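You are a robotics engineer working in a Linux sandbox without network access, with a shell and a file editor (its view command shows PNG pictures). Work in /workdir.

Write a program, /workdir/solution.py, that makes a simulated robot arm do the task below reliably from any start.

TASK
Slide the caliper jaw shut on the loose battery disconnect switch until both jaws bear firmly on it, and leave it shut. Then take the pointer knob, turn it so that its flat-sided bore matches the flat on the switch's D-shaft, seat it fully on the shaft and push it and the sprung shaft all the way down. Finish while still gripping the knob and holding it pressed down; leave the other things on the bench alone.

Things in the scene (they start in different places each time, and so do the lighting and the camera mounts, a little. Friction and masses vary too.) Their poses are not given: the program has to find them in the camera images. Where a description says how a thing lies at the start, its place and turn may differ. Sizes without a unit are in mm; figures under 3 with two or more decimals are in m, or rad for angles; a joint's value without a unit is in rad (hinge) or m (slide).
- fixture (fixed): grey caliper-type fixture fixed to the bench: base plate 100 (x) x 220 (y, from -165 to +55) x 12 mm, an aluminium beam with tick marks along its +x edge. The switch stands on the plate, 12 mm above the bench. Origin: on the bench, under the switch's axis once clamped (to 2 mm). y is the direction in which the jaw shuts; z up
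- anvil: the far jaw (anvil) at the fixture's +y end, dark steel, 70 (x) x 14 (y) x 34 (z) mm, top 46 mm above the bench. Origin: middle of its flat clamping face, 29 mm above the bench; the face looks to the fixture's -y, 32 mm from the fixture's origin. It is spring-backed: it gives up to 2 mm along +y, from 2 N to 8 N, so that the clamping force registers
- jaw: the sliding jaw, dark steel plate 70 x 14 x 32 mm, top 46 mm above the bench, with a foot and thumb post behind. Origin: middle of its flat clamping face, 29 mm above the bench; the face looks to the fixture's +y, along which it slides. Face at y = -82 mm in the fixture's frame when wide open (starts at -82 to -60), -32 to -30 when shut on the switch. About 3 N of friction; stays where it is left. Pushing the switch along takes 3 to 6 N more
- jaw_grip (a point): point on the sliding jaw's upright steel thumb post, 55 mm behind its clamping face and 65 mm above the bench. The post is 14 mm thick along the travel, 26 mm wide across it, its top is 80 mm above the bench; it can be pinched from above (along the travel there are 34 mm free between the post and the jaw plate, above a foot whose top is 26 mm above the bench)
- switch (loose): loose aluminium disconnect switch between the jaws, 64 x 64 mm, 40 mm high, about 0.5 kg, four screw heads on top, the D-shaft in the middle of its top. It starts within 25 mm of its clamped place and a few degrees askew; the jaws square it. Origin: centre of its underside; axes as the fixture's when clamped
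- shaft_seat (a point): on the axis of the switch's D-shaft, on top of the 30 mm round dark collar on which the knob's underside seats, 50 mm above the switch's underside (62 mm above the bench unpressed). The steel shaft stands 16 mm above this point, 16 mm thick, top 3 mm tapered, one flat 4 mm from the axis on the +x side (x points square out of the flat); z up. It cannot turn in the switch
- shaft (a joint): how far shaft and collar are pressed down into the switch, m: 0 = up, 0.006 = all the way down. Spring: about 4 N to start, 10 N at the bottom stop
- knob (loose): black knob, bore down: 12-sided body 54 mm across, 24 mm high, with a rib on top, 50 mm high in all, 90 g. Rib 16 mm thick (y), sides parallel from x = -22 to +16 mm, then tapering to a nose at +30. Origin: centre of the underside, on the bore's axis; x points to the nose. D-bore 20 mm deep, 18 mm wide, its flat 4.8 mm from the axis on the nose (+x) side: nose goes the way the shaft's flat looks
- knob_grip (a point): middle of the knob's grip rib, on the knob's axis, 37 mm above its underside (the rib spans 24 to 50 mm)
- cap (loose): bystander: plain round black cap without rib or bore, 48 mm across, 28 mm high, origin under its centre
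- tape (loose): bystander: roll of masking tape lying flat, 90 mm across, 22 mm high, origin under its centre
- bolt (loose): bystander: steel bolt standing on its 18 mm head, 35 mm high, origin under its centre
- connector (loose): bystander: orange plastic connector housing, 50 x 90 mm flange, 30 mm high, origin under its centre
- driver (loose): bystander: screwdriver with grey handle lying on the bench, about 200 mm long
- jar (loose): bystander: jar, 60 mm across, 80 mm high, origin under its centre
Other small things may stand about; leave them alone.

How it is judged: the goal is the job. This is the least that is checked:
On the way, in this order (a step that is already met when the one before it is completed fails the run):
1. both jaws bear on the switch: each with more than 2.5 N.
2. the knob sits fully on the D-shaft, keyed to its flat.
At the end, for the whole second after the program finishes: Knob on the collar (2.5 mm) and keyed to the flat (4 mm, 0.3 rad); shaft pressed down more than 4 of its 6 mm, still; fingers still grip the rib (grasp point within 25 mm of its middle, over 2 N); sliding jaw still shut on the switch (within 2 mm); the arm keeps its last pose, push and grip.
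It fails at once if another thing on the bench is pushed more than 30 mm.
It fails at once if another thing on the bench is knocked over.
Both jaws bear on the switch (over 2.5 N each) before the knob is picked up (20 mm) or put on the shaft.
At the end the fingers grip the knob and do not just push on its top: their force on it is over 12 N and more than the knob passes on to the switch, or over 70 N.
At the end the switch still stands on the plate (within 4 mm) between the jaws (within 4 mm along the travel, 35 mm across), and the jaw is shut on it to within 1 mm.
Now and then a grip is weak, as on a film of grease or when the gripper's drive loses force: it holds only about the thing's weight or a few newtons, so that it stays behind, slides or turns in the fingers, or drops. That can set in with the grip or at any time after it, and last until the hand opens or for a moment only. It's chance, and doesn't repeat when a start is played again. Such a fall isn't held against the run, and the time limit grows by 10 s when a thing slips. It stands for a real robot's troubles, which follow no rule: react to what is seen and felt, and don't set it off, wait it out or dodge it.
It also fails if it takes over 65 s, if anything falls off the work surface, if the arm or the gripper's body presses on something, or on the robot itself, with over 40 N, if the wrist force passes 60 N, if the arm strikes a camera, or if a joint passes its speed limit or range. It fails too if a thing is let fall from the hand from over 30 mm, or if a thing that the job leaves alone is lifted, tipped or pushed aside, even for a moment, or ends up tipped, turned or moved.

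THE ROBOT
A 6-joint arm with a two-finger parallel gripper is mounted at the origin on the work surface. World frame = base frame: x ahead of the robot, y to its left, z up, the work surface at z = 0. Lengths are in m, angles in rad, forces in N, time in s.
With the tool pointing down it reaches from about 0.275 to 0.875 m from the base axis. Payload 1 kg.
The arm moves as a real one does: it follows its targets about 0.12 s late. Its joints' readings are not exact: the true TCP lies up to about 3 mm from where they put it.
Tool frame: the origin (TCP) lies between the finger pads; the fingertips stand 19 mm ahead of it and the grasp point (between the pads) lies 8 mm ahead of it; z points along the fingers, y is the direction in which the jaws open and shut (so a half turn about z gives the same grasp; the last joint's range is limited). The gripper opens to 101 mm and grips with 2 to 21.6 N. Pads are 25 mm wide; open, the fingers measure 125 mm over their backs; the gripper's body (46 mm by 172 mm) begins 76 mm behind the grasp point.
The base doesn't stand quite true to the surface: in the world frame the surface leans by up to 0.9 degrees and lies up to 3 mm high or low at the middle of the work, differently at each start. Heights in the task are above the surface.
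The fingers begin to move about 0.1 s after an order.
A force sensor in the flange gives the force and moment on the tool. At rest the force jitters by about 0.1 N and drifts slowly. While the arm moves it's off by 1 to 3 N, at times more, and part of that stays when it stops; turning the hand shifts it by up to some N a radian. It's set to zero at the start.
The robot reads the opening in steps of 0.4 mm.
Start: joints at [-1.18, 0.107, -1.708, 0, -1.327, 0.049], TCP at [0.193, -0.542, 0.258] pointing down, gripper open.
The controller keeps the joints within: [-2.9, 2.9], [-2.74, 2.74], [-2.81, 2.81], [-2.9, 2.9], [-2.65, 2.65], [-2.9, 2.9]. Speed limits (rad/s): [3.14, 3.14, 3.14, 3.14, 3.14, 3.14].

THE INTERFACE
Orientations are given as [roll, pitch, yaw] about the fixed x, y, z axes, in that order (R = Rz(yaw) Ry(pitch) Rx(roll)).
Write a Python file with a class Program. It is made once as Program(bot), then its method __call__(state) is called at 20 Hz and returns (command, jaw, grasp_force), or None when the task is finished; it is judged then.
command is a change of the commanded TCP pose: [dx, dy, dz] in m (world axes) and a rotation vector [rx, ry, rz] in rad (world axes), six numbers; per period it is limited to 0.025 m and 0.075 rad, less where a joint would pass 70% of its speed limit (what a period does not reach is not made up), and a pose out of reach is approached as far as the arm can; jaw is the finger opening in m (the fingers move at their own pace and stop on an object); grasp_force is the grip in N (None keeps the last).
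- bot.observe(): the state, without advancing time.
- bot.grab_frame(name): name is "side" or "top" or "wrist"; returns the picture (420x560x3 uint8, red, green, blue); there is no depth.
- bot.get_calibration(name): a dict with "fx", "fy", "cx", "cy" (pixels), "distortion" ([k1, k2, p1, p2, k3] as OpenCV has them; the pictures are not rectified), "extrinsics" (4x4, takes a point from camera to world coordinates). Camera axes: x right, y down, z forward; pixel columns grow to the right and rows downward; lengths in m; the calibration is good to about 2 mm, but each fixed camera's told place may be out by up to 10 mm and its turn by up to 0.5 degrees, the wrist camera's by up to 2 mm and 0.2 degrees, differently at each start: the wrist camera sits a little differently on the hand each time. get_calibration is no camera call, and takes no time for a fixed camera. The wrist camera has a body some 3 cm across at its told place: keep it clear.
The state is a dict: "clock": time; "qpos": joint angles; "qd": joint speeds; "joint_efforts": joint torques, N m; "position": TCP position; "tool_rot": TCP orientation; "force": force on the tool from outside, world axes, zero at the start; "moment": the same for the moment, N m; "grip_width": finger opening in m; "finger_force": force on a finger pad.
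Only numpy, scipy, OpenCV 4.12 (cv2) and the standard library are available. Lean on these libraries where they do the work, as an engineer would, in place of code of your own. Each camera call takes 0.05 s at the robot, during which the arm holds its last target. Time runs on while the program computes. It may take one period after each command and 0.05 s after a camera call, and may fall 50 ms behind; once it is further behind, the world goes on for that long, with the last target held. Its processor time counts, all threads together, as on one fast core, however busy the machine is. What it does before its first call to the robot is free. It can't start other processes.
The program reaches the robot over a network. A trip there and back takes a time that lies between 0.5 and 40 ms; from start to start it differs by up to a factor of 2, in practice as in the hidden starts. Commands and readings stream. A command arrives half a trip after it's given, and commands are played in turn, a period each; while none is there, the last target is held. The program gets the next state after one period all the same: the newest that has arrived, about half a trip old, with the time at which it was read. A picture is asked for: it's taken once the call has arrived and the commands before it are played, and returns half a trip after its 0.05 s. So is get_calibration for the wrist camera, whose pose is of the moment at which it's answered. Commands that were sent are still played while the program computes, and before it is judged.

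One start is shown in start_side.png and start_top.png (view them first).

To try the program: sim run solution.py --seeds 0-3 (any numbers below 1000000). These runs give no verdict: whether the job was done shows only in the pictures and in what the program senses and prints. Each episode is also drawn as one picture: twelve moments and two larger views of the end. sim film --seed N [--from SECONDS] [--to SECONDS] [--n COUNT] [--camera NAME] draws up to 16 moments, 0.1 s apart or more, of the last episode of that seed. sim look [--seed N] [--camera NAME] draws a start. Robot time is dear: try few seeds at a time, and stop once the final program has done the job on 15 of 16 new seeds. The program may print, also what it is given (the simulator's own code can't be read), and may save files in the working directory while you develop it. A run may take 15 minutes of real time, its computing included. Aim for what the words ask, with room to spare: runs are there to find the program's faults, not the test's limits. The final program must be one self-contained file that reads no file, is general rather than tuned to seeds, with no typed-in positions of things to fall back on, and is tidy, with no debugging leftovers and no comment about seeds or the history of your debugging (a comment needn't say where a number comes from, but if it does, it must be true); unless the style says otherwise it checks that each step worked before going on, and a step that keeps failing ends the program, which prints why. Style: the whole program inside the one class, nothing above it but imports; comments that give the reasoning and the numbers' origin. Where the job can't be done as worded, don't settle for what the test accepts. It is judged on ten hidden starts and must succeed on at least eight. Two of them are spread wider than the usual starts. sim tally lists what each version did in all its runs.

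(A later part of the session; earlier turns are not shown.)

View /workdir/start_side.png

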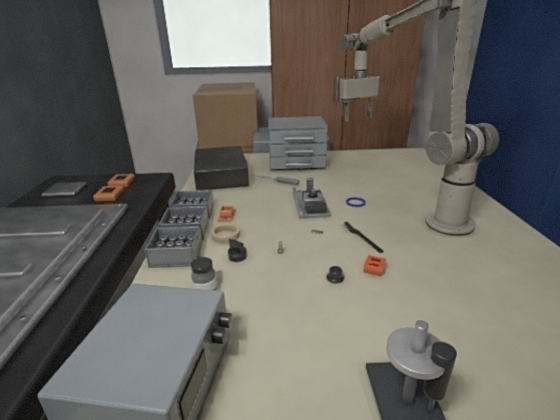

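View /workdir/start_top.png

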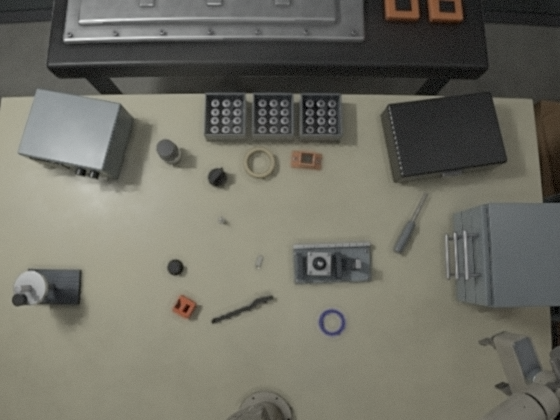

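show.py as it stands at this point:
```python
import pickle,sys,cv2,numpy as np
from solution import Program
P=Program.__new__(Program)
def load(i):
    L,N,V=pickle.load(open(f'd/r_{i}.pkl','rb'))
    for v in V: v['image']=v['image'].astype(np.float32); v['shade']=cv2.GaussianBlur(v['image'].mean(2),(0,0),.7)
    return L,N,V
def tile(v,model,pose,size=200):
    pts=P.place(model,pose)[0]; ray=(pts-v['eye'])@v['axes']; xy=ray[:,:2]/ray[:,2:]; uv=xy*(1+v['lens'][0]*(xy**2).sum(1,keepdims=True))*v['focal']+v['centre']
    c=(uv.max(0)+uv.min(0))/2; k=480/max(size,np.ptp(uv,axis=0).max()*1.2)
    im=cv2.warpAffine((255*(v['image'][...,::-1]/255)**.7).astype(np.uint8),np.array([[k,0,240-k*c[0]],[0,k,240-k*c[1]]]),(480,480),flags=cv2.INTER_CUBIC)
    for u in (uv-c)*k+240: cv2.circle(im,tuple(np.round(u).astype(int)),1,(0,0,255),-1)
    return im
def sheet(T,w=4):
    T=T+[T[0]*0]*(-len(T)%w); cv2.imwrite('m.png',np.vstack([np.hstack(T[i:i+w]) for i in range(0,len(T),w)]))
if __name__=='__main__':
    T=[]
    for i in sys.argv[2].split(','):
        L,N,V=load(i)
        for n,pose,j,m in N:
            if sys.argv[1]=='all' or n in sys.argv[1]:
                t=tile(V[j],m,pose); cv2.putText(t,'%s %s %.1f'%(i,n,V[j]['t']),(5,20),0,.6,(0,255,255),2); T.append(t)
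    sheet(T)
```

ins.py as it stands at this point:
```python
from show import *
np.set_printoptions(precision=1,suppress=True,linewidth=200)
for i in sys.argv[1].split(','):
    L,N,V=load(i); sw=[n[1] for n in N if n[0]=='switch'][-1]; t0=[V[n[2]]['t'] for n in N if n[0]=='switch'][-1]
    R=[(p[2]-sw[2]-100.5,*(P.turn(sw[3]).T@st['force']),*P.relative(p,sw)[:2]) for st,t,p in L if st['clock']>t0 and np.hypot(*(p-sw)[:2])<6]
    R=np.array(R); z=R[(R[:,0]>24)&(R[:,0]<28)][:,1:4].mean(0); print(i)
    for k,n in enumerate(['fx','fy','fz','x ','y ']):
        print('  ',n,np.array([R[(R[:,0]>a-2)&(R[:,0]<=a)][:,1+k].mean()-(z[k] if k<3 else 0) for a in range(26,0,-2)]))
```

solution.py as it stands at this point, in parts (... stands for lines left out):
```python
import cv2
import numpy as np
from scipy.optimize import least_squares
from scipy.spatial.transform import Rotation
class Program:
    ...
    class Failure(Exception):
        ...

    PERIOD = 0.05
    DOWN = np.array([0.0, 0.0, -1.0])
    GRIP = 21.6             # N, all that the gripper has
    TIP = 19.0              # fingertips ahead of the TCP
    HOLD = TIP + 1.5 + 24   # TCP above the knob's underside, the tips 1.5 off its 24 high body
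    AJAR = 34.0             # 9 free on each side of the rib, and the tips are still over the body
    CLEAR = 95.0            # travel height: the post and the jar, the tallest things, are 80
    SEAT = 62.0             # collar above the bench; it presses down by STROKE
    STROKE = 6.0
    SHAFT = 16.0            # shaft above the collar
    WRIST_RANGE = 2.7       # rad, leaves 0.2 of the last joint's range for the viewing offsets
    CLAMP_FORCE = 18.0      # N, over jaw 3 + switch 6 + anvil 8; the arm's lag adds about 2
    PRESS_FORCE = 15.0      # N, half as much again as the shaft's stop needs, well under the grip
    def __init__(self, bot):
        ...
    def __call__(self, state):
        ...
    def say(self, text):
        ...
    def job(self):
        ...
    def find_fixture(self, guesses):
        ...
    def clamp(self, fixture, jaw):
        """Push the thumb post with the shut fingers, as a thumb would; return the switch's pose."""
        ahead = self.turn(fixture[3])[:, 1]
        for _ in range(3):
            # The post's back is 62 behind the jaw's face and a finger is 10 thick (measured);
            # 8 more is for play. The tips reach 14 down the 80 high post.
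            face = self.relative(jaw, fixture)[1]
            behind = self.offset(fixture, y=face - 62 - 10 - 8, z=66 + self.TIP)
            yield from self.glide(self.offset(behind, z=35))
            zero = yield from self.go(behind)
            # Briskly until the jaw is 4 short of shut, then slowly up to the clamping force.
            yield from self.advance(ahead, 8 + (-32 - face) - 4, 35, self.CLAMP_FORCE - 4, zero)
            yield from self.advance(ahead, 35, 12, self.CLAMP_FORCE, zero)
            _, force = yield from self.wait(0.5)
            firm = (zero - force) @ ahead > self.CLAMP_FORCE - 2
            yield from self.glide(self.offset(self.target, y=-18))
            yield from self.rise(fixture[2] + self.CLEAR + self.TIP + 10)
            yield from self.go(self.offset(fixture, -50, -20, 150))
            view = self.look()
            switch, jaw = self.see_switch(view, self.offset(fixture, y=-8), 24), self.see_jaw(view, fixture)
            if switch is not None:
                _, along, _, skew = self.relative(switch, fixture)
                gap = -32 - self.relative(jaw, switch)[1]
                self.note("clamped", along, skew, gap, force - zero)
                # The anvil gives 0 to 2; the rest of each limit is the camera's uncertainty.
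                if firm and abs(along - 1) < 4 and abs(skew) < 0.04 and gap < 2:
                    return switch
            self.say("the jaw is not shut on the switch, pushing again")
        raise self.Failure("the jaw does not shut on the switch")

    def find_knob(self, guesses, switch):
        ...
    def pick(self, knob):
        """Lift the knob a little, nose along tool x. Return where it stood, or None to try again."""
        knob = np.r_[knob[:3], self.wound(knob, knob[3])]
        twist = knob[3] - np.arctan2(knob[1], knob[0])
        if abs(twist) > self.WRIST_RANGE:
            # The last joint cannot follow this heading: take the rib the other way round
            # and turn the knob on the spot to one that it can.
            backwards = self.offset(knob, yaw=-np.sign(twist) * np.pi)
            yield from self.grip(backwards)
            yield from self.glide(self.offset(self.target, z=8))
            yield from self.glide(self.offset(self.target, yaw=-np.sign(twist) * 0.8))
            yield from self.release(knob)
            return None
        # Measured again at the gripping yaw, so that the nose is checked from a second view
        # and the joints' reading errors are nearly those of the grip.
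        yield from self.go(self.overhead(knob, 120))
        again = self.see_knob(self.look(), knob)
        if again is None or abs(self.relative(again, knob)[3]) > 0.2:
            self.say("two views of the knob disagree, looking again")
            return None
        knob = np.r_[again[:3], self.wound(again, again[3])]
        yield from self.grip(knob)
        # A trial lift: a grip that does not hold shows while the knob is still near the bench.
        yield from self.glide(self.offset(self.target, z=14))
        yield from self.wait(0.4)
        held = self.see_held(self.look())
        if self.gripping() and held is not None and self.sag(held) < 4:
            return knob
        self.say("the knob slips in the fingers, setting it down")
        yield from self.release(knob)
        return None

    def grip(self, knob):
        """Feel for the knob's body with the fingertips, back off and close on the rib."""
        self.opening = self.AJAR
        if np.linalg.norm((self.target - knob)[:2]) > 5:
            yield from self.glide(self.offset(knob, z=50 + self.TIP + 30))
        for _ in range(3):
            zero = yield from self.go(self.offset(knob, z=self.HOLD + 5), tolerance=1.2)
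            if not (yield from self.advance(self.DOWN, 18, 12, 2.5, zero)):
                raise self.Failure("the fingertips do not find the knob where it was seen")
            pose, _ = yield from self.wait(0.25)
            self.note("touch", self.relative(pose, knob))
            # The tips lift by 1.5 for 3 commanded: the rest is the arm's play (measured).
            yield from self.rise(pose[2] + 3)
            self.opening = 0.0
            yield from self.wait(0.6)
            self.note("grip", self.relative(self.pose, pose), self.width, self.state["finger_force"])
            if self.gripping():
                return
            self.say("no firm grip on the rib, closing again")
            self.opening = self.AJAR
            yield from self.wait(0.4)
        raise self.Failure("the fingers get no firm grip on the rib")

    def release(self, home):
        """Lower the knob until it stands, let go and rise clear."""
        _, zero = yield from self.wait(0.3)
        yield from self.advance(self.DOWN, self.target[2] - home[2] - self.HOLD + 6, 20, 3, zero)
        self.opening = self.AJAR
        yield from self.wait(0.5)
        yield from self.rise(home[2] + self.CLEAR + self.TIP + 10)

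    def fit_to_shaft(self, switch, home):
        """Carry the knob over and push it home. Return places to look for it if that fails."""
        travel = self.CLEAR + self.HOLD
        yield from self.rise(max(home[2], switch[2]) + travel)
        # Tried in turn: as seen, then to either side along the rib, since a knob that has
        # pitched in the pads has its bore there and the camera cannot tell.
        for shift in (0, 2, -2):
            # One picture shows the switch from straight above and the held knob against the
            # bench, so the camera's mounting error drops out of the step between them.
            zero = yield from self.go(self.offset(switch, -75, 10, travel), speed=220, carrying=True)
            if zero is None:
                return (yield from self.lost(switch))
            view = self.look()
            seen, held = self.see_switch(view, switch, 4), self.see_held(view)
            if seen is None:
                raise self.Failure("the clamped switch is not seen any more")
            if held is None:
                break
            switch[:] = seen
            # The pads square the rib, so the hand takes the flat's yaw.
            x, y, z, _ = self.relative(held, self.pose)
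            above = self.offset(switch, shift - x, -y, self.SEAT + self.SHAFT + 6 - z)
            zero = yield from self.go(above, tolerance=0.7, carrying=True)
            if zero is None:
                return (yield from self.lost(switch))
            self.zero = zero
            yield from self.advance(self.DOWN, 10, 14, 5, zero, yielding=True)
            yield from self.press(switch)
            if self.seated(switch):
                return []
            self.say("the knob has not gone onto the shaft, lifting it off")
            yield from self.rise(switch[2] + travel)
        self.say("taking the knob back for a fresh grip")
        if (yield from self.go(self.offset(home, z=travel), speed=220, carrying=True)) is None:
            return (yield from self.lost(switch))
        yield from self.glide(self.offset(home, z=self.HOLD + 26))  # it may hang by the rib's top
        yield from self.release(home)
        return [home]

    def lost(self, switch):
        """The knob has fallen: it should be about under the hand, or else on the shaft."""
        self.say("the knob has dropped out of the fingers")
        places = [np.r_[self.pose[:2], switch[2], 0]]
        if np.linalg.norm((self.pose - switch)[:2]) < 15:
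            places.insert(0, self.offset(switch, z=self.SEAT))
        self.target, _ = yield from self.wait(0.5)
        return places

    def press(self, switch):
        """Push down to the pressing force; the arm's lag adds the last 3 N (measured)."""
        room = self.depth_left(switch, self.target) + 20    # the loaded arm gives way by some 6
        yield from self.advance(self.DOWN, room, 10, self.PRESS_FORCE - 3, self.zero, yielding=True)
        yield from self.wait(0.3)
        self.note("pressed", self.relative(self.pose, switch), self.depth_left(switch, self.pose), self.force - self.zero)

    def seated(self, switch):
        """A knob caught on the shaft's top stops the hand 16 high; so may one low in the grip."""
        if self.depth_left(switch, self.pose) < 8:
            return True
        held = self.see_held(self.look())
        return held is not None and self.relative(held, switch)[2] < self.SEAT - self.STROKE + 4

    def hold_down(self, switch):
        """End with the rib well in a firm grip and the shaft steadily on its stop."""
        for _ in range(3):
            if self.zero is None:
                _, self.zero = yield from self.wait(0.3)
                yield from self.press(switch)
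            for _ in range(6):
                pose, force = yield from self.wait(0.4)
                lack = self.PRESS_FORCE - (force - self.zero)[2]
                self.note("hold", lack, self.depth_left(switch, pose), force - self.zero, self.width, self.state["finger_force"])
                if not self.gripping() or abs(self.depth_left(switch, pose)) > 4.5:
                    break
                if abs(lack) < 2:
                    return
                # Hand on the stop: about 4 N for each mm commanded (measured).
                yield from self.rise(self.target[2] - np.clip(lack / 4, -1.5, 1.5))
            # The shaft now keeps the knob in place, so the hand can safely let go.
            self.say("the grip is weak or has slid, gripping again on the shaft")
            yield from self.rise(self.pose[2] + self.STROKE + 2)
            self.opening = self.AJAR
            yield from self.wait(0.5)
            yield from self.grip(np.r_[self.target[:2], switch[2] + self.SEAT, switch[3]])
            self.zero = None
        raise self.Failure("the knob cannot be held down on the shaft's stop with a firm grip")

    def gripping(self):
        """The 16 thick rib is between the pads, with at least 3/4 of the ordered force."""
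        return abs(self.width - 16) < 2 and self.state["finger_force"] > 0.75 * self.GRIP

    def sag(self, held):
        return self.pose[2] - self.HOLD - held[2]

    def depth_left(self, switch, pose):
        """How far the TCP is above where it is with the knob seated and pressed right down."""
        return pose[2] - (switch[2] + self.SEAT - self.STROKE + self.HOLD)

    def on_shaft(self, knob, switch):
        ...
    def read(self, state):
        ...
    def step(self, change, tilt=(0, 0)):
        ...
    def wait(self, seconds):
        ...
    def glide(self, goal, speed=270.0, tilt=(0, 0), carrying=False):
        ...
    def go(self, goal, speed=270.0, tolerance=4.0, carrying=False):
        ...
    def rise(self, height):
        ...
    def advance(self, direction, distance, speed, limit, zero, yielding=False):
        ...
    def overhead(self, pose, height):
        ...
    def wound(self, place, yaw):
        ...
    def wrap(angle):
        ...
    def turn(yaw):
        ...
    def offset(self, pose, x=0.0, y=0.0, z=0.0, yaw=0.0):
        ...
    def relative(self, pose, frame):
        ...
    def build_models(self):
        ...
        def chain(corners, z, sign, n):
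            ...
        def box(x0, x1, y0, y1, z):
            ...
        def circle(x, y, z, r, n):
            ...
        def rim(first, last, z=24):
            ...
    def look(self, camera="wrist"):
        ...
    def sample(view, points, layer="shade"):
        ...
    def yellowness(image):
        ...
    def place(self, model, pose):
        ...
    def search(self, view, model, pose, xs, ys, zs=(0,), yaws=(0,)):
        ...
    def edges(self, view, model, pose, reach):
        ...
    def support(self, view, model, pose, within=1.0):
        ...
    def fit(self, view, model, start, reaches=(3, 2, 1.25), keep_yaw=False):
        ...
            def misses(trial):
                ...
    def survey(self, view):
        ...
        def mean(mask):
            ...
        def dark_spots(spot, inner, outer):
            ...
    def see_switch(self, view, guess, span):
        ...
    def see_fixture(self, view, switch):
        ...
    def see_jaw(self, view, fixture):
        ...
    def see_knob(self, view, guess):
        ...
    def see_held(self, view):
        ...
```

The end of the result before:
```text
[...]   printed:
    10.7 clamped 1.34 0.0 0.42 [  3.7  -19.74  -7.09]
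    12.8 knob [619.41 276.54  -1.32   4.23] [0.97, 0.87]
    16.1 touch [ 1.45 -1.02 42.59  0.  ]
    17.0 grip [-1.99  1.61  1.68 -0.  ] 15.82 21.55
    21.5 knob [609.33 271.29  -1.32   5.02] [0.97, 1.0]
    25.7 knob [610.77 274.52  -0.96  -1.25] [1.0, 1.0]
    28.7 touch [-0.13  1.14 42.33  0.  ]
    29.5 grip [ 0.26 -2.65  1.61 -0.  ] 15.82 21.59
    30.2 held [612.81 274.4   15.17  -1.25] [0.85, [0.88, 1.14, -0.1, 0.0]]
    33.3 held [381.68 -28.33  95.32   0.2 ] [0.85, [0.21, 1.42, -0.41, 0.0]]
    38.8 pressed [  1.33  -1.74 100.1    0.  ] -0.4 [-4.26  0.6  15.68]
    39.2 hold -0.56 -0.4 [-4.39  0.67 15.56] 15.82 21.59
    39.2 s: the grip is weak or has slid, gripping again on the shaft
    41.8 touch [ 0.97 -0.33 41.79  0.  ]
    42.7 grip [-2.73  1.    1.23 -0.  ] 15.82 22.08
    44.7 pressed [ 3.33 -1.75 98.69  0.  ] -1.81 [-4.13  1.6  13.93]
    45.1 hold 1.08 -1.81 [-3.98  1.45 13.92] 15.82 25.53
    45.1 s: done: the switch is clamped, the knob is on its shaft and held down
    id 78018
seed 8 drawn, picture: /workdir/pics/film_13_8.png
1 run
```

```bash
cd /workdir; sim film --seed 7 --from 24.5 --to 33 --n 16 --camera wrist; python3 -c "
from show import *
np.set_printoptions(precision=1,suppress=True,linewidth=200)
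L,N,V=load('48102');sw=[n[1] for n in N if n[0]=='switch'][-1]
for st,t,p in L:
    c=st['clock']
    if 24.3<c<26.4: print(round(c,2),P.relative(t,sw)[:3],P.relative(p,sw)[:3],st['force'],round(st['grip_width']*1000,1),round(st['finger_force'],1))
"
```

View /workdir/pics/film_12_7.png

```text
picture: /workdir/pics/part_1_7.png
24.31 [ -7.7  -1.9 124.2] [ -7.   -1.6 127.8] [-1.9  1.1 -0.9] 15.8 21.6
24.36 [ -7.7  -1.9 123.5] [ -6.6  -1.4 127.6] [-1.7  0.9 -0.8] 15.8 21.6
24.41 [ -7.7  -1.9 122.8] [ -6.4  -1.4 127.1] [-1.7  0.9 -1.5] 15.8 21.6
24.46 [ -7.7  -1.9 122.1] [ -6.4  -1.3 126.4] [-2.   0.5 -1.1] 15.8 21.6
24.51 [ -7.7  -1.9 121.4] [ -6.5  -1.4 125.5] [-2.   0.8 -0.9] 15.8 21.6
24.56 [ -7.7  -1.9 120.7] [ -6.7  -1.5 124.6] [-1.8  1.  -0.6] 15.8 21.6
24.61 [ -7.7  -1.9 120. ] [ -6.9  -1.5 123.6] [-1.9  0.9 -0.9] 15.8 21.6
24.66 [ -7.7  -1.9 119.3] [ -7.   -1.6 122.7] [-1.7  0.9 -0.3] 15.8 21.6
24.71 [ -7.7  -1.9 118.6] [ -7.   -1.6 122.4] [-2.5  0.6  0.6] 15.8 21.6
24.76 [ -7.7  -1.9 117.9] [ -6.3  -1.3 122.3] [-1.9  1.2  1.9] 15.8 21.6
24.81 [ -7.7  -1.9 117.2] [ -6.1  -1.3 122.2] [-2.2  1.1  2.7] 15.8 21.6
24.86 [ -7.7  -1.9 116.7] [ -5.8  -1.2 122. ] [-2.3  1.   3.5] 15.8 21.6
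24.91 [ -7.7  -1.9 116.2] [ -5.8  -1.2 121.2] [-2.2  0.8  4. ] 15.8 21.6
24.96 [ -7.7  -1.9 115.7] [ -5.8  -1.2 120.5] [-1.9  0.8  4.7] 15.8 21.6
25.01 [ -7.7  -1.9 115.2] [ -5.8  -1.2 120. ] [-2.2  0.9  5.2] 15.8 21.6
25.06 [ -7.7  -1.9 114.7] [ -5.8  -1.2 119.4] [-2.9  0.9  5.7] 15.8 21.6
25.11 [ -7.7  -1.9 114.2] [ -5.8  -1.2 118.9] [-2.6  0.7  6.3] 15.8 21.6
25.16 [ -7.7  -1.9 113.7] [ -5.8  -1.1 118.4] [-2.8  1.1  6.5] 15.8 21.6
25.21 [ -7.7  -1.9 113.2] [ -5.7  -1.1 118.1] [-2.7  1.1  6.9] 15.8 21.6
25.26 [ -7.7  -1.9 112.7] [ -5.7  -1.1 117.8] [-2.9  1.1  7.7] 15.8 21.6
25.31 [ -7.7  -1.9 112.2] [ -5.7  -1.1 117.4] [-3.1  1.2  7.9] 15.8 21.6
25.36 [ -7.7  -1.9 111.7] [ -5.7  -1.1 117.1] [-2.9  1.2  8.3] 15.8 21.6
25.41 [ -7.7  -1.9 111.2] [ -5.7  -1.1 116.8] [-3.2  0.9  8.6] 15.8 21.6
25.46 [ -7.7  -1.9 110.7] [ -5.7  -1.1 116.4] [-3.5  1.1  8.7] 15.8 21.6
25.51 [ -7.8  -1.9 110.2] [ -5.7  -1.1 116.1] [-3.7  1.1  9.4] 15.8 21.6
25.56 [ -7.8  -1.9 109.7] [ -5.5  -1.1 116. ] [-3.7  1.1 10.3] 15.8 21.6
25.61 [ -7.8  -1.9 109.7] [ -5.4  -1.  116. ] [-4.1  0.7 11.3] 15.8 21.6
25.66 [ -7.8  -1.9 109.7] [ -5.4  -1.  115.9] [-4.6  0.5 11.8] 15.8 21.6
25.71 [ -7.8  -1.9 109.7] [ -4.7  -0.8 115.8] [-3.7  0.8 11.1] 15.8 21.6
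25.76 [ -7.8  -1.9 109.7] [ -3.9  -0.7 115.4] [-6.3  0.6  6.3] 15.8 21.6
25.81 [ -7.8  -1.9 109.7] [ -3.8  -1.1 112. ] [ 0.5  0.6 -0.2] 15.8 21.6
25.86 [ -7.8  -1.9 109.7] [ -5.8  -1.7 108.6] [ 1.4  0.7 -1.9] 15.8 21.6
25.91 [ -7.8  -1.9 109.7] [ -8.5  -2.1 108.1] [-1.   1.2 -0.9] 15.8 21.6
25.96 [ -7.8  -1.9 109.7] [ -8.7  -2.1 108.1] [-0.8  1.3 -0.7] 15.8 21.6
26.01 [ -7.8  -1.9 109.7] [ -8.7  -2.4 107.9] [-0.5  0.9 -1.1] 15.8 21.6
26.06 [ -7.8  -1.9 109.7] [ -8.7  -2.4 107.9] [-0.5  0.6 -1.2] 15.8 21.6
26.11 [ -7.8  -1.9 109.7] [ -8.7  -2.3 108. ] [-0.3  1.  -1.1] 15.8 21.6
26.16 [ -7.8  -1.9 109.7] [ -8.7  -2.3 108. ] [-0.5  0.9 -1.1] 15.8 21.6
26.21 [ -7.8  -1.9 109.7] [ -8.7  -2.3 108. ] [-0.5  1.2 -1.2] 15.8 21.6
26.26 [ -7.8  -1.9 109.7] [ -8.7  -2.4 108.1] [-0.3  0.8 -1.6] 15.8 21.6
26.31 [ -7.8  -1.9 110.3] [ -8.7  -2.4 108.4] [-0.6  1.1 -1.4] 15.8 21.6
26.36 [ -7.8  -1.9 112. ] [ -8.7  -2.4 108.7] [-0.7  1.2 -1. ] 15.8 21.6
```

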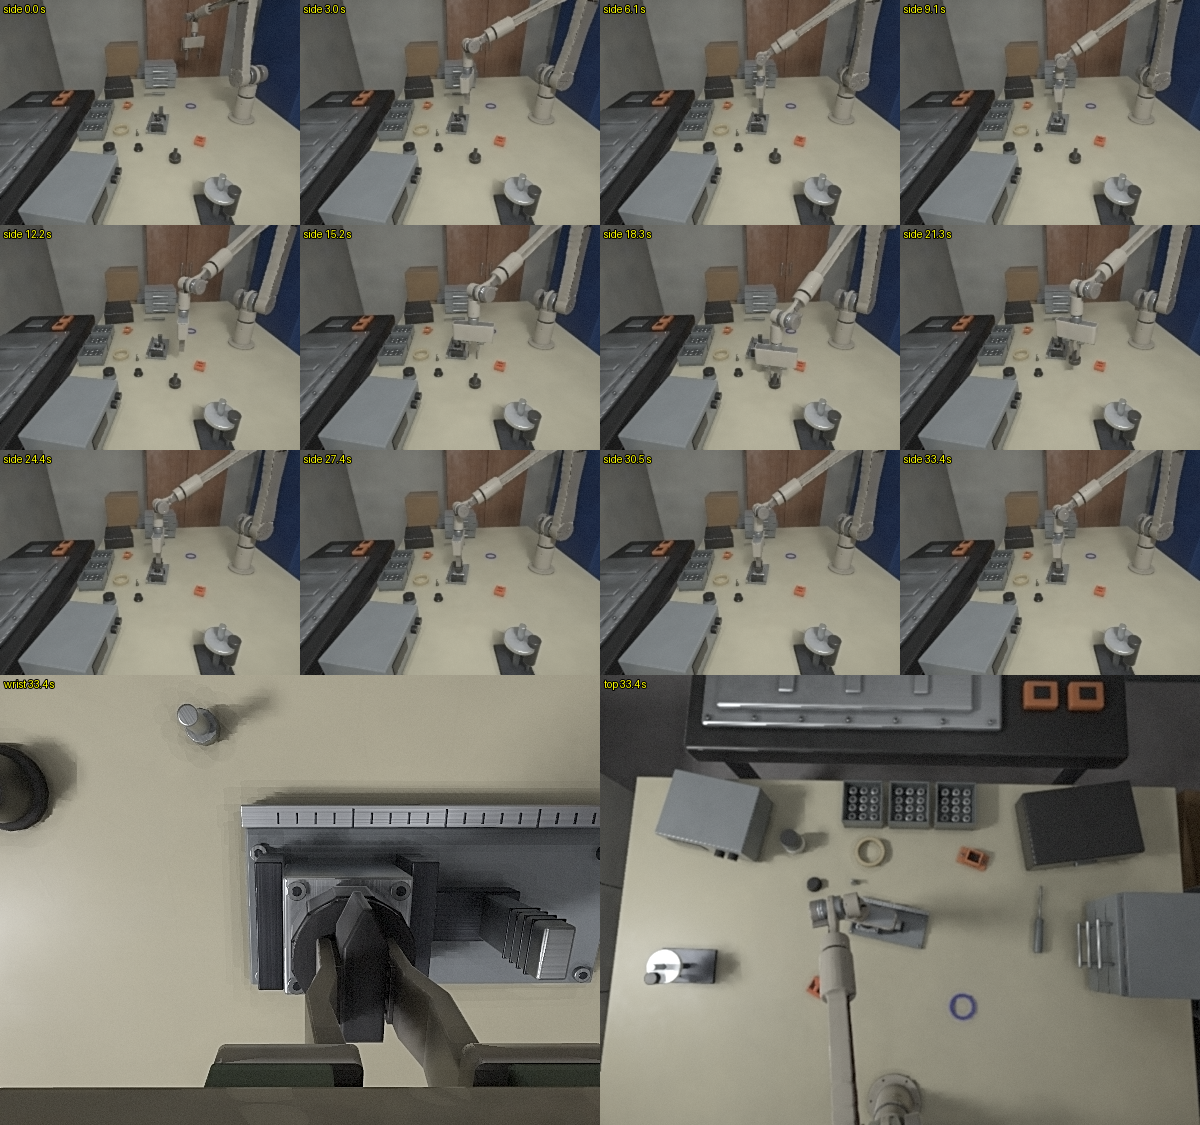

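```bash
cd /workdir; python3 - <<'E'
s=open('solution.py').read()
def rep(a,b):
    global s
    assert s.count(a)==1,a
    s=s.replace(a,b)
rep("""        room = self.depth_left(switch, self.target) + 20    # the loaded arm gives way by some 6
        yield from self.advance(self.DOWN, room, 10, self.PRESS_FORCE - 3, self.zero, yielding=True)
        yield from self.wait(0.3)
""","""        # A knob that has caught on the shaft's edge may snap on, and the force is gone again.
        for _ in range(3):
            room = self.depth_left(switch, self.target) + 12    # the loaded arm gives way by some 6
            yield from self.advance(self.DOWN, room, 10, self.PRESS_FORCE - 3, self.zero, yielding=True)
            yield from self.wait(0.3)
            if (self.force - self.zero)[2] > self.PRESS_FORCE - 4:
                break
""")
rep("self.see_switch(view, switch, 4), self.see_held(view)","self.see_switch(view, switch, 12), self.see_held(view)")
rep("self.offset(knob, z=50 + self.TIP + 30)","self.offset(knob, z=self.CLEAR + self.TIP)")
s=s.replace("self.lost(switch)","self.lost(switch, home)")
rep("""    def lost(self, switch):
        \"\"\"The knob has fallen: it should be about under the hand, or else on the shaft.\"\"\"""","""    def lost(self, switch, home):
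        \"\"\"The knob has fallen: it should be under the hand, further back, or on the shaft.\"\"\"""")
rep("""        places = [np.r_[self.pose[:2], switch[2], 0]]
""","""        here = np.r_[self.pose[:2], switch[2], 0]
        back = (home - here) * [1, 1, 1, 0]
        # One look covers 45 either way, so the second adjoins the first.
        places = [here, here + back * min(1, 80 / max(np.linalg.norm(back), 1))]
""")
open('solution.py','w').write(s)
E
inj(){ (cat solution.py; echo "VERB=0"; cat wrap.txt; echo; echo "_B2=Program"; echo "class Program(_B2):"; cat) > inj.py; sim run inj.py --seeds $1 | grep -v -E "jaw \[|fixture \["; }
inj 9 <<'E'
    n=0
    def see_held(s,v):
        p=super().see_held(v); s.n+=1
        return s.offset(p,y=7) if s.n==2 else p
E
inj 10 <<'E'
    n=0
    def sag(s,h): return 0
    def grip(s,k):
        yield from super().grip(k); s.n+=1
        if s.n==1:
            s.opening=30; yield from s.wait(.4); yield from s.rise(s.target[2]+12); yield from s.wait(.4); s.opening=0; yield from s.wait(.6)
E
```

```text
seed 9: ran (39.19 s, 1.31 s of it while the program computed)
  peaks (forces smoothed over 0.04 s; joint_speed as a share of its limit): {'wrist_N': 21.95, 'joint_speed': 0.47}
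  printed:
    2.9 switch [ 587.77 -159.96   -0.39    0.12] 1.0
    11.5 switch [ 584.72 -147.24   -0.1     0.19] 1.0
    11.5 clamped 0.93 -0.0 0.77 [  7.73 -18.71  -9.41]
    13.9 knob [455.28 293.52  -7.28   4.74] [0.36, 0.47]
    15.8 knob [673.27 243.61  -2.8    1.54] [1.0, 1.0]
    18.0 knob [673.68 243.08  -3.17   1.54] [0.97, 1.0]
    21.1 touch [ 0.03 -1.4  42.15 -0.  ]
    21.9 grip [-0.7   2.51  1.54 -0.  ] 15.82 21.56
    22.6 held [674.21 244.48  13.66   1.54] [0.89, [1.34, 0.46, 0.87, -0.0]]
    25.9 switch [ 584.51 -147.07   -0.37    0.19] 0.99
    25.9 held [ 510.67 -150.88   96.07    0.19] [0.85, [1.24, 0.08, 0.86, 0.0]]
    30.1 pressed [  1.26  -8.26 115.16   0.  ] 14.66 [-2.65  0.82 13.  ]
    30.1 held [ 588.71 -154.71   71.57    0.2 ] [0.67, [1.38, -0.04, 1.28, -0.0]]
    30.1 s: the knob has not gone onto the shaft, lifting it off
    31.8 switch [ 584.51 -147.02   -0.37    0.19] 0.99
    31.8 held [ 510.66 -151.42   95.91    0.19] [0.84, [1.3, 0.14, 0.85, 0.0]]
    37.5 pressed [ 0.59 -0.08 99.36  0.  ] -1.14 [-4.98  1.47 13.93]
    37.9 hold 0.91 -1.14 [-5.19  1.61 14.09] 15.82 21.57
    37.9 s: done: the switch is clamped, the knob is on its shaft and held down
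    id 48462
seed 9 drawn, picture: /workdir/pics/film_14_9.png
1 run
seed 10: ran (32.67 s, 1.14 s of it while the program computed)
  peaks (forces smoothed over 0.04 s; joint_speed as a share of its limit): {'wrist_N': 19.14, 'joint_speed': 0.48}
  printed:
    3.0 switch [ 605.07 -195.66   -1.76   -0.27] 0.99
    10.9 switch [ 606.6  -189.26   -1.37   -0.24] 0.97
    10.9 clamped -0.04 -0.0 0.02 [ -1.54 -19.4   -0.96]
    13.0 knob [667.53 210.44   0.46   5.28] [1.0, 1.0]
    14.6 knob [669.65 211.06   0.27  -1.01] [1.0, 1.0]
    17.4 touch [-0.14  0.94 43.71  0.  ]
    18.3 grip [-0.46 -1.71  1.73 -0.  ] 15.82 21.59
    20.7 held [672.31 211.61  13.07  -1.01] [0.73, [1.3, 2.58, -15.37, 0.0]]
    23.8 switch [ 606.57 -188.86   -1.72   -0.24] 1.0
    23.8 held [ 535.82 -159.16   73.51   -0.24] [0.71, [-1.07, 2.27, -20.49, 0.0]]
    29.5 pressed [  3.71  -2.72 120.77   0.  ] 20.27 [-3.14  1.12 13.89]
    29.5 held [ 611.41 -188.46   65.48   -0.24] [0.58, [0.88, 4.28, -9.07, -0.0]]
    29.5 s: the knob has not gone onto the shaft, lifting it off
    31.2 switch [ 600.69 -174.22   -5.61    0.05] 0.26
    31.2 held [ 532.27 -158.98   70.45   -0.24] [0.45, [-3.9, 1.04, -22.54, 0.0]]
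    31.2 s: stopped: the clamped switch is not seen any more
    id 92536
seed 10 drawn, picture: /workdir/pics/film_15_10.png
1 run
```

```bash
cd /workdir; python3 show.py held,switch 92536; sim film --seed 10 --from 20 --to 31.5 --n 16 --camera wrist; python3 ins.py 92536 2>/dev/null;  python3 -c "
from show import *
np.set_printoptions(precision=1,suppress=True,linewidth=200)
L,N,V=load('92536');sw=[n[1] for n in N if n[0]=='switch'][-2]
for st,t,p in L[::2]:
    c=st['clock']
    if 25<c<32: print(round(c,2),P.relative(t,sw)[:3],P.relative(p,sw)[:3],st['force'],round(st['grip_width']*1000,1),round(st['finger_force'],1))
"
```

View /workdir/m.png

```text
picture: /workdir/pics/part_2_10.png
25.02 [  1.1  -2.3 149. ] [  0.3  -2.  147.1] [-0.  -1.2 -1.1] 15.8 21.6
25.12 [  0.5  -2.  147.4] [  0.5  -2.  147.5] [ 0.1 -1.1 -1.2] 15.8 21.6
25.22 [  0.8  -2.2 148.4] [  0.7  -2.1 147.9] [ 0.2 -1.2 -1.4] 15.8 21.6
25.32 [  1.1  -2.3 149. ] [  0.8  -2.1 148.2] [ 0.1 -1.6 -1.5] 15.8 21.6
25.42 [  1.1  -2.3 149. ] [  1.2  -2.3 149.2] [-0.  -1.5 -1.3] 15.8 21.6
25.52 [  1.1  -2.3 149. ] [  1.8  -2.5 150.1] [ 0.2 -1.4 -1.1] 15.8 21.6
25.62 [  1.1  -2.3 149. ] [  1.6  -2.5 150. ] [ 0.5 -1.3 -1.4] 15.8 21.6
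25.72 [  1.1  -2.3 149. ] [  1.6  -2.5 150. ] [ 0.  -1.5 -1.5] 15.8 21.6
25.82 [  1.1  -2.3 149. ] [  1.7  -2.5 150.2] [-0.  -1.4 -1.2] 15.8 21.6
25.92 [  1.6  -2.5 148.6] [  1.5  -2.5 149.9] [-0.2 -1.4 -1.3] 15.8 21.6
26.02 [  1.6  -2.5 147.2] [  1.7  -2.5 150.1] [ 0.1 -1.2 -1.2] 15.8 21.6
26.12 [  1.6  -2.5 145.8] [  2.4  -2.5 149.8] [ 0.2 -1.5 -1.4] 15.8 21.6
26.22 [  1.6  -2.5 144.4] [  2.5  -2.5 148.4] [ 0.3 -1.1 -1.1] 15.8 21.6
26.32 [  1.6  -2.5 143. ] [  2.1  -2.5 146.4] [ 0.2 -1.8 -1. ] 15.8 21.6
26.42 [  1.6  -2.5 141.6] [  1.8  -2.5 144.5] [ 0.5 -1.6 -0.6] 15.8 21.6
26.52 [  1.6  -2.5 140.2] [  1.7  -2.5 143. ] [ 0.6 -1.7 -0.5] 15.8 21.6
26.62 [  1.6  -2.5 139. ] [  2.4  -2.6 142.5] [ 0.8 -1.6 -0.5] 15.8 21.6
26.72 [  1.6  -2.5 138. ] [  2.6  -2.5 140.3] [ 1.1 -1.9 -0.6] 15.8 21.6
26.82 [  1.6  -2.5 137. ] [  2.7  -2.5 139.6] [ 1.1 -1.6 -0.2] 15.8 21.6
26.92 [  1.6  -2.5 136. ] [  2.7  -2.5 138.4] [ 1.5 -2.3 -0.4] 15.8 21.6
27.02 [  1.7  -2.5 135. ] [  2.7  -2.5 137.4] [ 1.2 -1.9 -0.6] 15.8 21.6
27.12 [  1.7  -2.5 134. ] [  2.6  -2.5 136.5] [ 2.  -2.1 -0.3] 15.8 21.6
27.22 [  1.8  -2.4 133. ] [  2.6  -2.5 135.4] [ 2.3 -2.3 -0. ] 15.8 21.6
27.32 [  1.9  -2.4 132. ] [  2.6  -2.5 134.4] [ 2.5 -2.  -0. ] 15.8 21.6
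27.42 [  2.   -2.4 131. ] [  2.4  -2.5 133.3] [ 2.  -1.7 -0.5] 15.8 21.6
27.52 [  2.2  -2.3 130. ] [  2.   -2.5 131.9] [ 2.4 -1.8 -0. ] 15.8 21.6
27.62 [  2.3  -2.3 129. ] [  2.   -2.5 130.8] [ 2.3 -2.2 -0.4] 15.8 21.6
27.72 [  2.4  -2.3 128. ] [  2.1  -2.5 129.8] [ 2.1 -2.1 -0.2] 15.8 21.6
27.82 [  2.5  -2.3 127. ] [  2.1  -2.5 128.7] [ 2.4 -2.2  0.2] 15.8 21.6
27.92 [  2.6  -2.2 126. ] [  2.1  -2.5 127.7] [ 2.1 -2.2 -0.4] 15.8 21.6
28.02 [  2.6  -2.2 125. ] [  2.2  -2.5 127.1] [ 1.5 -1.8  0.7] 15.8 21.6
28.12 [  2.6  -2.2 124. ] [  2.3  -2.5 127.1] [ 0.8 -1.7  2.7] 15.8 21.6
28.22 [  2.6  -2.2 123. ] [  2.4  -2.5 126.6] [-0.  -1.6  3.8] 15.8 21.6
28.32 [  2.6  -2.2 122. ] [  2.4  -2.5 125.5] [-0.2 -1.4  4.2] 15.8 21.6
28.42 [  2.6  -2.2 121. ] [  3.   -2.7 124.7] [-0.2 -1.   5. ] 15.8 21.6
28.52 [  2.6  -2.2 120. ] [  3.1  -2.7 123.8] [-0.4 -1.2  6.1] 15.8 21.6
28.62 [  2.6  -2.2 119. ] [  3.1  -2.7 123.1] [-0.9 -0.9  6.6] 15.8 21.6
28.72 [  2.6  -2.2 118. ] [  3.5  -2.7 122.6] [-1.  -0.9  6.7] 15.8 21.6
28.82 [  2.6  -2.2 117. ] [  3.5  -2.7 122. ] [-1.2 -1.   7.7] 15.8 21.6
28.92 [  2.6  -2.2 116. ] [  3.6  -2.7 121.4] [-1.4 -0.8  8.2] 15.8 21.6
29.02 [  2.5  -2.3 115. ] [  3.6  -2.7 120.9] [-1.8 -0.9  8.5] 15.8 21.6
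29.12 [  2.4  -2.3 114. ] [  3.6  -2.7 120.8] [-2.3 -0.9 10.1] 15.8 21.6
29.22 [  2.4  -2.3 114. ] [  3.7  -2.7 120.8] [-2.7 -0.6 11.5] 15.8 21.6
29.32 [  2.4  -2.3 114. ] [  3.7  -2.7 120.8] [-3.2 -0.4 12.3] 15.8 21.6
29.42 [  2.4  -2.3 114. ] [  3.7  -2.7 120.8] [-3.4 -0.3 12.3] 15.8 21.6
29.62 [  2.4  -2.3 117.8] [  3.7  -2.7 120.8] [-3.1 -0.4 12.4] 15.8 21.6
29.72 [  2.4  -2.3 126.8] [  3.7  -2.7 120.8] [-2.9 -0.6 12. ] 15.8 21.6
29.82 [  2.4  -2.3 135.8] [  3.3  -2.7 121.2] [-0.2 -1.2  7.2] 15.8 21.6
29.92 [  2.4  -2.3 139.5] [  3.2  -2.6 127. ] [ 0.9 -1.9  0.9] 15.8 21.6
30.02 [ -1.4  -1.7 139.5] [  0.9  -2.  130. ] [ 2.  -2.  -1.8] 15.8 21.6
30.12 [-12.2   0.  139.5] [ -0.1  -2.2 135.1] [ 1.4 -1.9 -1. ] 15.8 21.6
30.22 [-27.7   2.5 139.5] [ -1.6  -1.6 137.8] [ 4.3 -2.9 -2.4] 15.8 21.6
30.32 [-44.9   5.2 139.5] [-13.1  -0.7 139.7] [ 2.7 -3.1 -0.8] 15.8 21.6
30.42 [-60.4   7.7 139.5] [-28.8   0.4 140.2] [ 1.4 -4.1 -1.4] 15.8 21.6
30.52 [-71.2   9.4 139.5] [-45.4   2.3 141.9] [ 1.  -4.6  0.7] 15.8 21.7
30.62 [-75.   10.  139.5] [-61.7   4.8 141.7] [ 0.1 -3.6 -0.4] 15.8 21.6
30.72 [-75.   10.  139.5] [-73.1  10.2 139.4] [-0.  -0.3  0.1] 15.8 21.6
30.82 [-75.   10.  139.5] [-75.4   9.8 139.9] [ 0.4 -1.7 -0.5] 15.8 21.6
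30.92 [-75.   10.  139.5] [-75.7  10.3 139.2] [ 0.6 -1.3 -1. ] 15.8 21.6
31.02 [-75.   10.  139.5] [-75.3  10.1 139.5] [ 0.6 -1.8 -0.3] 15.8 21.6
31.12 [-75.   10.  139.5] [-75.3  10.1 139.4] [ 0.5 -1.2 -0.5] 15.8 21.6
```

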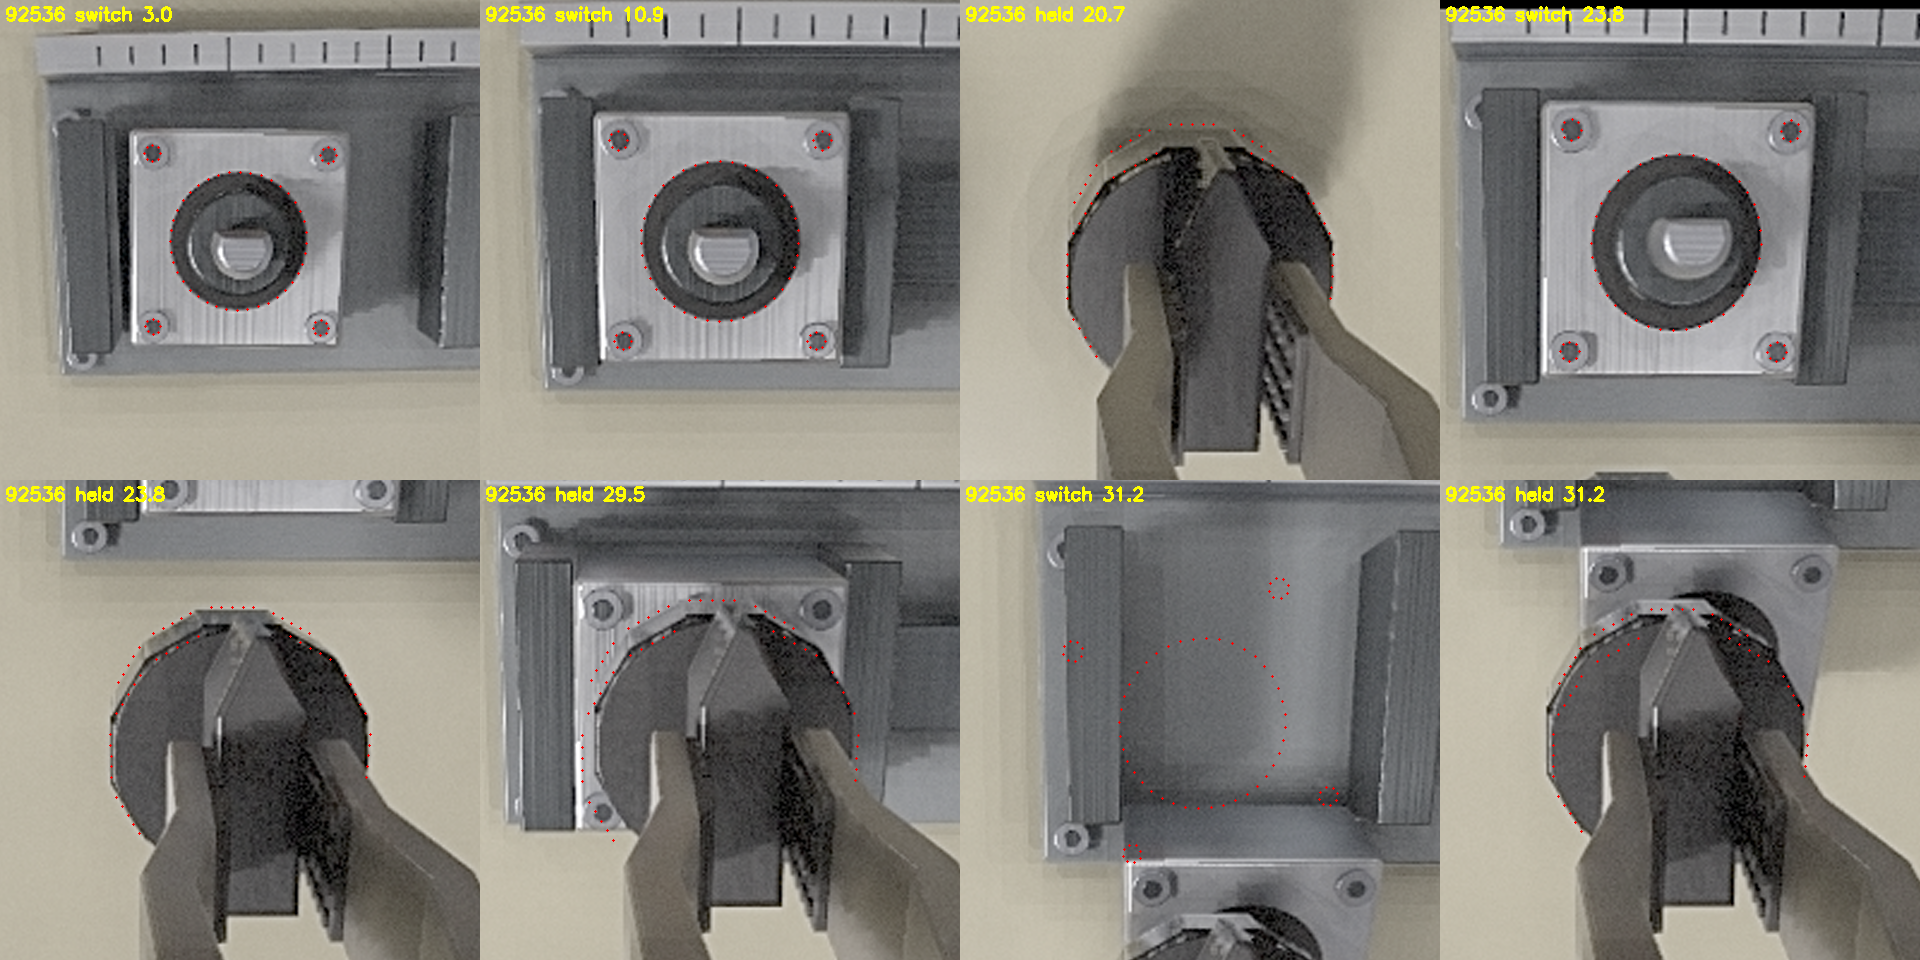

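```bash
cd /workdir; python3 - <<'E'
s=open('solution.py').read()
def rep(a,b):
    global s
    assert s.count(a)==1,a
    s=s.replace(a,b)
rep("    CLEAR = 95.0            # travel height: the post and the jar, the tallest things, are 80","    CLEAR = 102.0           # travel height: post and jar are 80, and a knob may slide down 22")
rep("""            if held is None:
                break
""","""            if held is None or self.sag(held) > 8:
                break
""")
rep("""            if self.seated(switch):
                return []
""","""            # Seated, the hand is high by the knob's sag, 8 at most; with the knob caught on
            # the shaft's top it is high by the shaft's 16, less the 1.5 that the tips can slide.
            if self.depth_left(switch, self.pose) < 11:
                return []
""")
rep("""            yield from self.rise(switch[2] + travel)
        self.say(""","""            # Right off the shaft before any move sideways, which would drag the switch along.
            yield from self.rise(switch[2] + travel + 8)
            yield from self.wait(0.3)
        self.say(""")
a=s.index("    def seated"); b=s.index("    def hold_down"); s=s[:a]+s[b:]
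rep("fixture[2] + self.CLEAR + self.TIP + 10","fixture[2] + self.CLEAR + self.TIP")
rep("home[2] + self.CLEAR + self.TIP + 10","home[2] + self.CLEAR + self.TIP")
rep("self.overhead(knob, 120)","self.overhead(knob, self.CLEAR + self.TIP)")
rep("""    def sag(self, held):
""","""    def sag(self, held):
        \"\"\"How far the knob has slid down from where it was gripped.\"\"\"
""")
open('solution.py','w').write(s)
E
inj(){ (cat solution.py; echo "VERB=0"; cat wrap.txt; echo; echo "_B2=Program"; echo "class Program(_B2):"; cat) > inj.py; sim run inj.py --seeds $1 | grep -v -E "jaw \[|fixture \["; }
inj 10 <<'E'
    n=0;m=0
    def sag(s,h):
        s.m+=1; return 0 if s.m==1 else super().sag(h)
    def grip(s,k):
        yield from super().grip(k); s.n+=1
        if s.n==1:
            s.opening=30; yield from s.wait(.4); yield from s.rise(s.target[2]+12); yield from s.wait(.4); s.opening=0; yield from s.wait(.6)
E
inj 11 <<'E'
    n=0
    def go(s,goal,speed=270.,tolerance=4.,carrying=False):
        r=yield from super().go(goal,speed,tolerance,carrying)
        if carrying and tolerance<1 and s.n==0:
            s.n=1; s.opening=22; yield from s.wait(.4); yield from s.rise(s.target[2]+12); yield from s.wait(.2); s.opening=0; yield from s.wait(.4); print('w',s.width); return None
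        return r
E
```

```text
seed 10: ran (45.38 s, 1.04 s of it while the program computed)
  peaks (forces smoothed over 0.04 s; joint_speed as a share of its limit): {'wrist_N': 19.07, 'joint_speed': 0.48}
  printed:
    2.9 switch [ 605.1  -195.65   -1.67   -0.27] 0.97
    10.7 switch [ 606.61 -189.25   -1.38   -0.25] 0.99
    10.7 clamped 0.08 -0.0 0.4 [ -1.79 -19.63  -1.09]
    12.8 knob [667.51 210.45   0.52   5.28] [0.99, 1.0]
    14.4 knob [669.68 210.95   0.37  -1.01] [1.0, 1.0]
    17.4 touch [ 0.13  1.49 43.57  0.  ]
    18.3 grip [-0.72 -2.42  1.56 -0.  ] 15.82 21.59
    20.7 held [672.27 211.66  13.05  -1.01] [0.76, [1.0, 2.64, -15.23, 0.0]]
    23.7 switch [ 606.59 -188.85   -1.71   -0.24] 1.0
    23.7 held [ 537.25 -159.46   84.99   -0.25] [0.82, [0.45, 2.29, -15.93, 0.0]]
    23.7 s: taking the knob back for a fresh grip
    30.3 knob [674.85 213.     0.45  -1.  ] [1.0, 1.0]
    31.2 knob [675.01 213.23   0.58  -1.01] [1.0, 1.0]
    34.1 touch [ 0.03  0.59 43.33  0.  ]
    35.0 grip [-0.46 -1.81  1.57 -0.  ] 15.82 21.52
    35.7 held [678.03 213.92  16.96  -1.01] [0.82, [1.03, 2.16, -0.62, 0.0]]
    38.8 switch [ 606.58 -188.84   -1.81   -0.24] 1.0
    38.8 held [ 537.52 -159.46  100.41   -0.25] [0.91, [0.7, 2.38, -0.5, 0.0]]
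    43.7 pressed [  1.07  -2.45 100.55   0.  ] 0.05 [-3.16  0.93 14.21]
    44.1 hold 0.86 0.05 [-3.19  0.96 14.14] 15.82 21.52
    44.1 s: done: the switch is clamped, the knob is on its shaft and held down
    id 92536
seed 10 drawn, picture: /workdir/pics/film_16_10.png
1 run
seed 11: ran (33.57 s, 0.95 s of it while the program computed)
  peaks (forces smoothed over 0.04 s; joint_speed as a share of its limit): {'wrist_N': 19.35, 'joint_speed': 0.43}
  printed:
    2.8 switch [ 542.56 -184.61   -3.53   -0.33] 0.97
    10.5 switch [ 546.3  -174.21   -3.12   -0.33] 0.97
    10.5 clamped 1.36 0.0 0.16 [ -4.87 -19.04  -4.01]
    12.7 knob [535.78 214.33  -5.1    5.41] [0.99, 1.0]
    14.1 knob [536.64 215.52  -5.4    5.4 ] [1.0, 1.0]
    17.0 touch [ 0.13  1.29 43.72  0.  ]
    17.9 grip [-0.79 -2.47  1.56 -0.  ] 15.82 21.57
    18.6 held [538.24 214.77  10.09  -0.88] [0.87, [1.52, -0.59, -1.9, 0.0]]
    21.5 switch [ 546.3  -174.1    -3.13   -0.33] 0.97
    21.5 held [ 480.01 -140.54   97.86   -0.33] [0.84, [1.59, 0.39, -0.98, 0.0]]
    w 0.736
    24.2 s: the knob has dropped out of the fingers
    25.9 knob [ 545.98 -174.43   59.     -0.33] [0.9, 0.67]
    28.9 touch [ 1.16 -0.01 42.17  0.  ]
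    29.8 grip [-2.38  0.51  1.28 -0.  ] 15.82 22.77
    31.8 pressed [ 0.35  0.13 99.47  0.  ] -1.03 [-4.43  3.36 14.09]
    32.2 hold 0.87 -1.03 [-4.61  3.16 14.13] 15.82 22.38
    32.2 s: done: the switch is clamped, the knob is on its shaft and held down
    id 71768
seed 11 drawn, picture: /workdir/pics/film_17_11.png
1 run
```

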